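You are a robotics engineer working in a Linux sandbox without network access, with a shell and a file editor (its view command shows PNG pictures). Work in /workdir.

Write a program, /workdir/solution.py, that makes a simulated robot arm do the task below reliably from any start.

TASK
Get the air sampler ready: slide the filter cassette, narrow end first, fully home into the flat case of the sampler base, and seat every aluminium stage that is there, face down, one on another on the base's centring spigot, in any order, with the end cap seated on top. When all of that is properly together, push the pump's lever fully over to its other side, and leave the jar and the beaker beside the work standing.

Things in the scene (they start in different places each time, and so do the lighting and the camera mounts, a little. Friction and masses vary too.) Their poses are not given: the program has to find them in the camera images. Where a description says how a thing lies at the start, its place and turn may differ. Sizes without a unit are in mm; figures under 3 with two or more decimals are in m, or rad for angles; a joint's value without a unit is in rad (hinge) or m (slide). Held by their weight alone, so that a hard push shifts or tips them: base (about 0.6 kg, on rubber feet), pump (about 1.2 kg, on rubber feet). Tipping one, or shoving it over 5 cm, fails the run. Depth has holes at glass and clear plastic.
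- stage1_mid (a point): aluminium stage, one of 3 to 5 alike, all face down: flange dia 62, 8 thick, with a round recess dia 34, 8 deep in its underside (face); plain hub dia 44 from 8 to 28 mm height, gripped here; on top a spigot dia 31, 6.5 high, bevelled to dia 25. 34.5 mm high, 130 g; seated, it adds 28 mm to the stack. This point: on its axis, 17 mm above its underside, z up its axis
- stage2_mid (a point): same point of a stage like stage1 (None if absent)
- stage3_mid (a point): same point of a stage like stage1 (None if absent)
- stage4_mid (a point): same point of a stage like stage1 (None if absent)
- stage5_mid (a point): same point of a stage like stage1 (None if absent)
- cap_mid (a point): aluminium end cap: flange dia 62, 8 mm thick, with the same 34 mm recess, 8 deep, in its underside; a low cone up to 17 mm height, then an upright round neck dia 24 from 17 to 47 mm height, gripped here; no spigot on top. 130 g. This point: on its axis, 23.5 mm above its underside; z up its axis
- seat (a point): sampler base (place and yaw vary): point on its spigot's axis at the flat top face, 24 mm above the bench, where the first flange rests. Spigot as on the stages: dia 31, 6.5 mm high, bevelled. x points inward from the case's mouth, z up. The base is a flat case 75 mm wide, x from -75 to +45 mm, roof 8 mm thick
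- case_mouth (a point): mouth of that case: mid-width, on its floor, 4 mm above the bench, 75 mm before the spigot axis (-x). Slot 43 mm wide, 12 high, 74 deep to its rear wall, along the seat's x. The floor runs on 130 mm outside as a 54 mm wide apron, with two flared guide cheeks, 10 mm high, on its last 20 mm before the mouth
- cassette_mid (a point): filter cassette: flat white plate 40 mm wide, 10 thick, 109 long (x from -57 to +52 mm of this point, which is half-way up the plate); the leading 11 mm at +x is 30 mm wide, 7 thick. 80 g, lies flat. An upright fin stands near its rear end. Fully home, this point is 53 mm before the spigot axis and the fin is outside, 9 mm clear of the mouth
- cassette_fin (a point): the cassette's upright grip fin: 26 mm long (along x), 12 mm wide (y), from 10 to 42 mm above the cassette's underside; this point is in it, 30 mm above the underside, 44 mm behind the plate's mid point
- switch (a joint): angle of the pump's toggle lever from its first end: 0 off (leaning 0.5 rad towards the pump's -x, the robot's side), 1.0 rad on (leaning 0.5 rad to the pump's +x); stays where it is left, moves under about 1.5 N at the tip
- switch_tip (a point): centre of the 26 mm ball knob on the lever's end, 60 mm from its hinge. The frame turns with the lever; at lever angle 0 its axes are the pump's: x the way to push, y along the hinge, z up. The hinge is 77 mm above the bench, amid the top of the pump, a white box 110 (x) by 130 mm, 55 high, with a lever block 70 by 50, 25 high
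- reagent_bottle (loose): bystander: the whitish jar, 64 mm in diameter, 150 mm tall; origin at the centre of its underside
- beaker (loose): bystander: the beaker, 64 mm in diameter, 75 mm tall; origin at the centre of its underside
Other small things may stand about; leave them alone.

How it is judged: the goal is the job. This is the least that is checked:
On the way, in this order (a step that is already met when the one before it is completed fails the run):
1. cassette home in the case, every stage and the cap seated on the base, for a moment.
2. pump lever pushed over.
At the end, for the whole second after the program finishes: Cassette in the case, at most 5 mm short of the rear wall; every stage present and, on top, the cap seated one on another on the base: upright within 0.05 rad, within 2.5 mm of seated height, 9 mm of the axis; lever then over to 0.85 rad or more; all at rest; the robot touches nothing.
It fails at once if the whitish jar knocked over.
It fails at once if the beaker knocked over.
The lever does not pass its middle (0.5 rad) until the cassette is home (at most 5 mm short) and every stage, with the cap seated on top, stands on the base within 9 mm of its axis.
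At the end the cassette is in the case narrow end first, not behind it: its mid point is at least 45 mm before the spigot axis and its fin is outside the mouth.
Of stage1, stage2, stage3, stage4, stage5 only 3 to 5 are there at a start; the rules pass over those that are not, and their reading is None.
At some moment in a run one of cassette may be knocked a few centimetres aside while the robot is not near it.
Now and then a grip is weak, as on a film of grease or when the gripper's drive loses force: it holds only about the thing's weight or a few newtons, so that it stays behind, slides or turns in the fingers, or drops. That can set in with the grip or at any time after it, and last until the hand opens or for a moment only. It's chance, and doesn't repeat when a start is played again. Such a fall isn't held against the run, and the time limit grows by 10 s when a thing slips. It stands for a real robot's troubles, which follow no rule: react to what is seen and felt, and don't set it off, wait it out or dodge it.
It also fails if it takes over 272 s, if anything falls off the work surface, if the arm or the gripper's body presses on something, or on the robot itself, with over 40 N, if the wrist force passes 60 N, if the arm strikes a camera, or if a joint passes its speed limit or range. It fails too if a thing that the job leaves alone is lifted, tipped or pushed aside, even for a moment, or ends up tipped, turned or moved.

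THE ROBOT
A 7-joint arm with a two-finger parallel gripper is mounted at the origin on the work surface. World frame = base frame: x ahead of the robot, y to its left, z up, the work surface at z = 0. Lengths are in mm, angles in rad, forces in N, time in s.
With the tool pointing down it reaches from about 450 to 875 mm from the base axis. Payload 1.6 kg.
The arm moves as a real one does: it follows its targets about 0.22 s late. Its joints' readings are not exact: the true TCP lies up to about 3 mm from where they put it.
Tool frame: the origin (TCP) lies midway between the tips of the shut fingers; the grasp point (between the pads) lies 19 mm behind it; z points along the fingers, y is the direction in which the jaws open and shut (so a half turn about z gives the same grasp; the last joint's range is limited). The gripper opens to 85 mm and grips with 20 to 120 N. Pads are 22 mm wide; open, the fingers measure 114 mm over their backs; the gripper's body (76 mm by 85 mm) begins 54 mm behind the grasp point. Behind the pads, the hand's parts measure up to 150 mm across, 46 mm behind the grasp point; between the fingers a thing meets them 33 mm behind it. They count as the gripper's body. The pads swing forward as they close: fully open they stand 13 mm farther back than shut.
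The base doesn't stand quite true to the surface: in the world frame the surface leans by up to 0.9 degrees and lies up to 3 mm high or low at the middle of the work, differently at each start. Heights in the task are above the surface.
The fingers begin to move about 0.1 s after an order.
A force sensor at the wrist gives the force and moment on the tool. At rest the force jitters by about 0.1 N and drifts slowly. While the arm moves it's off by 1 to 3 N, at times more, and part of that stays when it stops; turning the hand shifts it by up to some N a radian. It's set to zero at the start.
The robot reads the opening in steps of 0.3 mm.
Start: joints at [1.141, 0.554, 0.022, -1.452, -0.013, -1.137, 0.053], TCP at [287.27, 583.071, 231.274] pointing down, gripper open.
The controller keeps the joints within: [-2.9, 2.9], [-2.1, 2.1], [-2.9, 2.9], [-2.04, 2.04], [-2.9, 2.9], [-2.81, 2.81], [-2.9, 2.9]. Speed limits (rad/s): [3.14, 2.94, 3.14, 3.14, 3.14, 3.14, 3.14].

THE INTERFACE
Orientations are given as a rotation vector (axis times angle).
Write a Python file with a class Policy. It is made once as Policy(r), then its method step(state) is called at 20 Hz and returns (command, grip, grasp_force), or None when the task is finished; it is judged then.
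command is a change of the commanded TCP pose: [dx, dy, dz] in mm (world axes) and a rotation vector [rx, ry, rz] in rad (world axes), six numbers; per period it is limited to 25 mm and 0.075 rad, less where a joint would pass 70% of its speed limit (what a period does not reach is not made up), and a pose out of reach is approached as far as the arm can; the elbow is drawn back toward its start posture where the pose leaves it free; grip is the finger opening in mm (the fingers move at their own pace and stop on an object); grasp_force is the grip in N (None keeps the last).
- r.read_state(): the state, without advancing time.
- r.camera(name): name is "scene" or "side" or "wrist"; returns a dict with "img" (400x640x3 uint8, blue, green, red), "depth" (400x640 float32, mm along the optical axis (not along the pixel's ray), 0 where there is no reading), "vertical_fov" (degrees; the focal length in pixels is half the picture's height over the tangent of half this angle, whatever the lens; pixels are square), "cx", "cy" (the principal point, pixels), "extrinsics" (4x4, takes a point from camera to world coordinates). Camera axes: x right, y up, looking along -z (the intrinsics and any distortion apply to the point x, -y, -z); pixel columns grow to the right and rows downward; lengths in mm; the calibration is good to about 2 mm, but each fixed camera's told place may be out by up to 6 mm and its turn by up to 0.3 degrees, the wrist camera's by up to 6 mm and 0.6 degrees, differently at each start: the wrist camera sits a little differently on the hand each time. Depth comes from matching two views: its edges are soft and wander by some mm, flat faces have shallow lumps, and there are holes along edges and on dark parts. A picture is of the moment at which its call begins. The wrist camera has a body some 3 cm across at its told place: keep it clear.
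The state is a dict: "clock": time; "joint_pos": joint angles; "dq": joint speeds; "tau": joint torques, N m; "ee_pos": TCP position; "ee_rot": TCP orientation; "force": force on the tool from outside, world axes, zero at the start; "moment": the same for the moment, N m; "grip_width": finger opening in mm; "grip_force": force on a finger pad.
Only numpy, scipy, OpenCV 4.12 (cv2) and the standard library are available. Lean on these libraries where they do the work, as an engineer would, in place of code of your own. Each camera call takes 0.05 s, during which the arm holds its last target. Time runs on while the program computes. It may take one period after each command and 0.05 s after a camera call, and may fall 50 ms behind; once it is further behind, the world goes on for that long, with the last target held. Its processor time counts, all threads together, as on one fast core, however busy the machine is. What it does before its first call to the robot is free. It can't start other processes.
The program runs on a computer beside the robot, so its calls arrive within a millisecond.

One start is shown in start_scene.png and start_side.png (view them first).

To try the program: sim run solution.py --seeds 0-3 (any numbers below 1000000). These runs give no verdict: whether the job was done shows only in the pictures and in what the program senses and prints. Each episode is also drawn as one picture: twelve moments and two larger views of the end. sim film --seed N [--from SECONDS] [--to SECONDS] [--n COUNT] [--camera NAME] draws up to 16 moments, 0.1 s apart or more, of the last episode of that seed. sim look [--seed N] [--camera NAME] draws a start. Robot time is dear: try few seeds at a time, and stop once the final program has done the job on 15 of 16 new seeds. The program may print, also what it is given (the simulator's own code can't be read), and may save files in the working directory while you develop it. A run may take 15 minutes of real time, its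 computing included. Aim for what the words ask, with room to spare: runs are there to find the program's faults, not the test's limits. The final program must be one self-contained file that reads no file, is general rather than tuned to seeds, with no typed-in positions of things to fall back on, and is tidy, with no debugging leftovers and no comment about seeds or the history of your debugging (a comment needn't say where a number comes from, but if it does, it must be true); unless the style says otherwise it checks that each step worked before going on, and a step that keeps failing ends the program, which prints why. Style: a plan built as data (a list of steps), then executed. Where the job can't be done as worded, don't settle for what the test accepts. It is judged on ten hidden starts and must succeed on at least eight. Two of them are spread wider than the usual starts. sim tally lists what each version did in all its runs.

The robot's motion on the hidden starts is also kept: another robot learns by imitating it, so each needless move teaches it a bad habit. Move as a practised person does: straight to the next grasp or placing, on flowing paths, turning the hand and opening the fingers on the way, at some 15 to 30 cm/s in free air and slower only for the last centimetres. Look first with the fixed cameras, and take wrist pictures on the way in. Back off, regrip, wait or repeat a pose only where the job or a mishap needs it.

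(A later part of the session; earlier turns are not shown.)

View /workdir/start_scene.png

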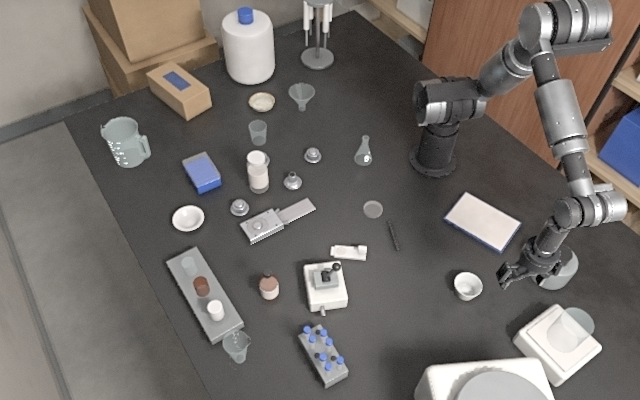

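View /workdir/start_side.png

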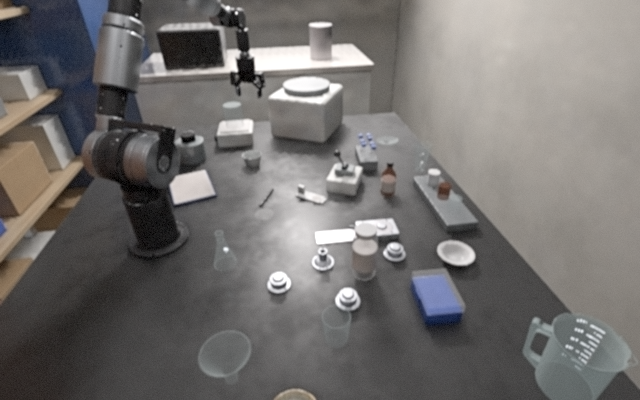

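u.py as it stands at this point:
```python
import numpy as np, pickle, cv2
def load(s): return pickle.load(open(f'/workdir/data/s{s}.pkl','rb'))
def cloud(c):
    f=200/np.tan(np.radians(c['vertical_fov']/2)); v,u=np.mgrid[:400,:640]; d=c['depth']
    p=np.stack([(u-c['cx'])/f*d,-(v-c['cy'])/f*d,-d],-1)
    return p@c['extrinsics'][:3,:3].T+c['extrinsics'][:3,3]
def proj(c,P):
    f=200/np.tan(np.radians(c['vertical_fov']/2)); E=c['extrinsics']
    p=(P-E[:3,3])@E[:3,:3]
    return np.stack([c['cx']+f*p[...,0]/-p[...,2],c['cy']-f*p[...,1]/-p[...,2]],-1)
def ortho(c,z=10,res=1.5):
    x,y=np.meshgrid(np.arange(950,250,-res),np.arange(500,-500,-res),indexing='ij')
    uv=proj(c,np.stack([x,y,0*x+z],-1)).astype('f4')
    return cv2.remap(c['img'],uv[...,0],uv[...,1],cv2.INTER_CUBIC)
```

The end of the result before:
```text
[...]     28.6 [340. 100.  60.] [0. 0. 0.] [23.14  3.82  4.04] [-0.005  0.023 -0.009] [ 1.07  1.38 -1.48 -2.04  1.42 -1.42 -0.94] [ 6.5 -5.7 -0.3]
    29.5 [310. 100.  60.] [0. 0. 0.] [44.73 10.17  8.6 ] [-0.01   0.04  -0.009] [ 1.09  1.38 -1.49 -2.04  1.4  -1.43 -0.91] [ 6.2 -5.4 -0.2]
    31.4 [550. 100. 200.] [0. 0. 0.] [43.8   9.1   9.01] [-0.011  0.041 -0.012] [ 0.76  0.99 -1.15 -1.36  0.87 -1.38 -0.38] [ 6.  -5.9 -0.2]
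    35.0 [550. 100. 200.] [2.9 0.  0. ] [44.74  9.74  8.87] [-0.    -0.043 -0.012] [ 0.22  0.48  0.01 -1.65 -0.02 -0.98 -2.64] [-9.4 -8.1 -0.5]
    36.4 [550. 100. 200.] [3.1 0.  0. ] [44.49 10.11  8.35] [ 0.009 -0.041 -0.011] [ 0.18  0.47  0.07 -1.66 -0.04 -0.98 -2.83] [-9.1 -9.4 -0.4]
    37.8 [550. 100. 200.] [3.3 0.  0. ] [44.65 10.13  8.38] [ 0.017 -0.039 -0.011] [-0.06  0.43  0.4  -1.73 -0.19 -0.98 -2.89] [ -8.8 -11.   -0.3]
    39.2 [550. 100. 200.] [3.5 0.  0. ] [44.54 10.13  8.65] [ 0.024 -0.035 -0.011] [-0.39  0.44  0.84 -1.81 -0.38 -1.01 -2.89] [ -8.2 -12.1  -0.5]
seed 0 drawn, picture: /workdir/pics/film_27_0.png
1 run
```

```bash
cd /workdir; cat > fk.py <<'E'
import numpy as np,pickle
from scipy.spatial.transform import Rotation as Ro
from scipy.optimize import least_squares
log,pics=pickle.load(open('data/ex1.pkl','rb'))
Q=np.array([l[0]['joint_pos'] for l in log]);P=np.array([l[0]['ee_pos'] for l in log]);R=Ro.from_rotvec([l[0]['ee_rot'] for l in log])
import itertools
best=[]
for sg in itertools.product([1,-1],repeat=6):
    ax=np.array([[0,0,1],[0,sg[0],0],[0,0,sg[1]],[0,sg[2],0],[0,0,sg[3]],[0,sg[4],0],[0,0,sg[5]]],float)
    M=Ro.identity(len(Q))
    for i in range(7): M=M*Ro.from_rotvec(Q[:,i,None]*ax[i])
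    D=M.inv()*R; m=D.mean(); best.append(((m.inv()*D).magnitude().mean(),sg,m.as_rotvec()))
best.sort(key=lambda a:a[0]);print(best[:3])
sg=best[0][1]
ax=np.array([[0,0,1],[0,sg[0],0],[0,0,sg[1]],[0,sg[2],0],[0,0,sg[3]],[0,sg[4],0],[0,0,sg[5]]],float)
M=Ro.identity(len(Q));A=[np.tile(np.eye(3),(len(Q),1,1))]
for i in range(7): M=M*Ro.from_rotvec(Q[:,i,None]*ax[i]);A.append(M.as_matrix())
A=np.concatenate(A,2).reshape(-1,24); x=np.linalg.lstsq(A,P.ravel(),rcond=1e-6)[0]
print(x.reshape(8,3).round(2),np.std(A@x-P.ravel()))
T=np.array([l[0]['clock'] for l in log]);C=np.array([l[1] for l in log]);F=np.array([l[0]['force'] for l in log])
for i in list(range(60,104,2))+list(range(145,168)): print(T[i].round(2),C[i].round(1),P[i].round(1),F[i].round(1))
st,c=pics[0][1:]
Rt=Ro.from_rotvec(st['ee_rot']).as_matrix();print(Rt.T@(c['extrinsics'][:3,3]-st['ee_pos']),Rt.T@c['extrinsics'][:3,:3])
import cv2
from u import *
cv2.imwrite('a.png',np.vstack([np.hstack([p[2]['img'] for p in pics[i:i+3]]) for i in (0,3)]))
rows=[]
for n,st,c in pics[6:]:
    P=cloud(c);h=cv2.applyColorMap(np.clip((P[...,2]+10)*4,0,255).astype('u1'),cv2.COLORMAP_TURBO);h[c['depth']==0]=0
    rows.append(np.hstack([c['img'],h]))
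cv2.imwrite('b.png',np.vstack(rows[:4]));cv2.imwrite('c.png',np.vstack(rows[4:]))
E
python3 fk.py
```

View /workdir/a.png

View /workdir/b.png

View /workdir/c.png

View /workdir/pics/film_27_0.png

```text
[(np.float64(3.9622897028433024e-16), (1, 1, -1, 1, -1, 1), array([ 1.55220696e-17, -0.00000000e+00,  3.14141589e+00])), (np.float64(0.13462592365587842), (-1, 1, 1, 1, 1, 1), array([ 0.03484026, -0.00901199,  3.14120976])), (np.float64(0.47732097925889655), (1, 1, 1, -1, -1, -1), array([-3.01532966,  0.18623795,  0.22125986]))]
[[ -0.    -0.   140.5 ]
 [  0.    41.34 140.5 ]
 [ -0.    41.34 255.78]
 [  0.   -32.2  255.78]
 [  0.   -32.2  208.62]
 [  0.   -22.95 208.62]
 [ -0.   -22.95 154.27]
 [  0.     0.   154.27]] 3.7344567428703955e-13
3.25 [287.7 582.5 231.2] [287.  582.6 230.5] [0.1 0.  0. ]
3.4 [290.6 578.1 230.5] [287.  582.6 230.4] [ 0.1  0.1 -0. ]
3.5 [296.  569.7 229.2] [287.  582.6 230.2] [ 0.   0.6 -0.1]
3.6 [303.5 558.2 227.4] [288.5 579.8 229.6] [-0.8  0.7 -0.7]
3.7 [312.9 543.9 225.2] [293.  573.2 229. ] [-0.2 -0.1  0.4]
3.8 [323.5 527.6 222.7] [299.9 563.5 227.9] [ 0.6 -0.1  0.7]
3.9 [335.2 509.8 220. ] [308.4 551.  226.3] [ 0.6 -0.4 -1.1]
4.0 [347.4 491.  217.1] [318.4 536.1 224.1] [-0.5  0.7 -0.2]
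4.1 [359.8 472.  214.2] [329.4 519.5 221.6] [ 1.4 -0.7  0.1]
4.2 [372.1 453.3 211.3] [341.2 501.7 218.9] [ 2.2 -1.3  1. ]
4.3 [383.7 435.5 208.5] [353.3 483.3 216.1] [ 1.8 -0.8  0.9]
4.4 [394.4 419.2 206. ] [365.5 464.8 213.2] [0.7 0.1 0.2]
4.5 [403.7 404.9 203.8] [377.2 446.8 210.4] [ 2.2 -0.5 -0.7]
4.6 [411.3 393.3 202.1] [388.1 429.9 207.7] [ 3.1 -0.3 -0. ]
4.7 [416.7 385.  200.8] [398.  414.8 205.4] [ 2.3 -2.3  0.3]
4.8 [419.6 380.6 200.1] [406.2 402.  203.4] [ 2.5 -1.8 -0.6]
4.9 [420. 380. 200.] [412.6 392.  201.8] [ 3.6 -1.9  0.3]
5.0 [420. 380. 200.] [416.7 385.5 200.8] [ 3.6 -1.8  0.1]
5.1 [420. 380. 200.] [418.7 382.3 200.4] [ 2.5 -1.2 -0.5]
5.2 [420. 380. 200.] [419.7 380.6 200.3] [ 3.  -1.7 -0.3]
5.3 [419.9 379.8 199.9] [419.6 380.5 200.1] [ 3.  -1.1 -0.1]
5.45 [418.7 378.6 198.9] [419.7 380.4 200. ] [ 2.9 -1.1  0.2]
7.6 [340. 290. 130.] [340.9 290.4 131. ] [-8.9 -4.7 -0.1]
7.65 [340. 290. 130.] [340.7 290.4 130.8] [-9.1 -4.9  0. ]
7.7 [340. 290. 130.] [340.5 290.3 130.7] [-8.9 -4.7 -0.1]
7.75 [339.9 289.8 129.1] [340.5 290.1 130.6] [-9.  -4.7 -0. ]
7.85 [339.7 289.3 126.7] [340.3 290.1 130.3] [-8.8 -4.8  0. ]
7.9 [339.4 288.6 122.9] [340.3 290.  130.2] [-8.9 -4.6  0.2]
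7.95 [339.  287.6 118.1] [340.2 290.1 129.9] [-8.8 -4.7  0.3]
8.0 [338.5 286.5 112.5] [340.1 290.1 129.2] [-9.2 -4.9  0.3]
8.05 [338.  285.3 106.4] [340.  289.9 127.7] [-9.  -4.4 -0. ]
8.1 [337.5 284.  100. ] [339.8 289.5 125.2] [-8.8 -4.7  0.9]
8.15 [337.  282.7  93.6] [339.5 288.7 121.5] [-9.7 -5.3  0.4]
8.2 [336.5 281.5  87.5] [339.  287.8 117.1] [-9.7 -4.5  0.6]
8.25 [336.  280.4  81.9] [338.3 286.7 111.8] [-8.6 -5.5  0.3]
8.3 [335.6 279.4  77.1] [337.6 285.6 106.2] [-8.3 -5.3  0.3]
8.35 [335.3 278.7  73.3] [337.  284.4 100.3] [-9.8 -6.   0.9]
8.4 [335.1 278.2  70.9] [336.4 283.1  94.3] [-8.9 -5.4  1. ]
8.45 [335. 278.  70.] [335.8 281.9  88.6] [-10.   -5.2   0.3]
8.5 [335. 278.  70.] [335.4 280.7  83.5] [-9.  -4.9 -0.1]
8.55 [335. 278.  70.] [335.  279.6  79. ] [-8.8 -5.4 -0.6]
8.6 [335. 278.  70.] [334.8 278.6  75.5] [-8.8 -5.4 -0.7]
8.65 [335. 278.  70.] [334.7 278.1  73.1] [-9.  -6.2 -0.9]
8.7 [335. 278.  70.] [334.6 277.9  71.7] [-9.  -5.4 -0.1]
8.75 [335. 278.  70.] [334.7 278.   71. ] [-8.7 -4.9 -0. ]
[  70.68354682   10.18038135 -143.20757986] [[-5.72245247e-04  9.60998566e-01  2.76552758e-01]
 [ 9.99999655e-01  7.16527791e-04 -4.20668851e-04]
 [-6.02419900e-04  2.76552421e-01 -9.60998645e-01]]
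```

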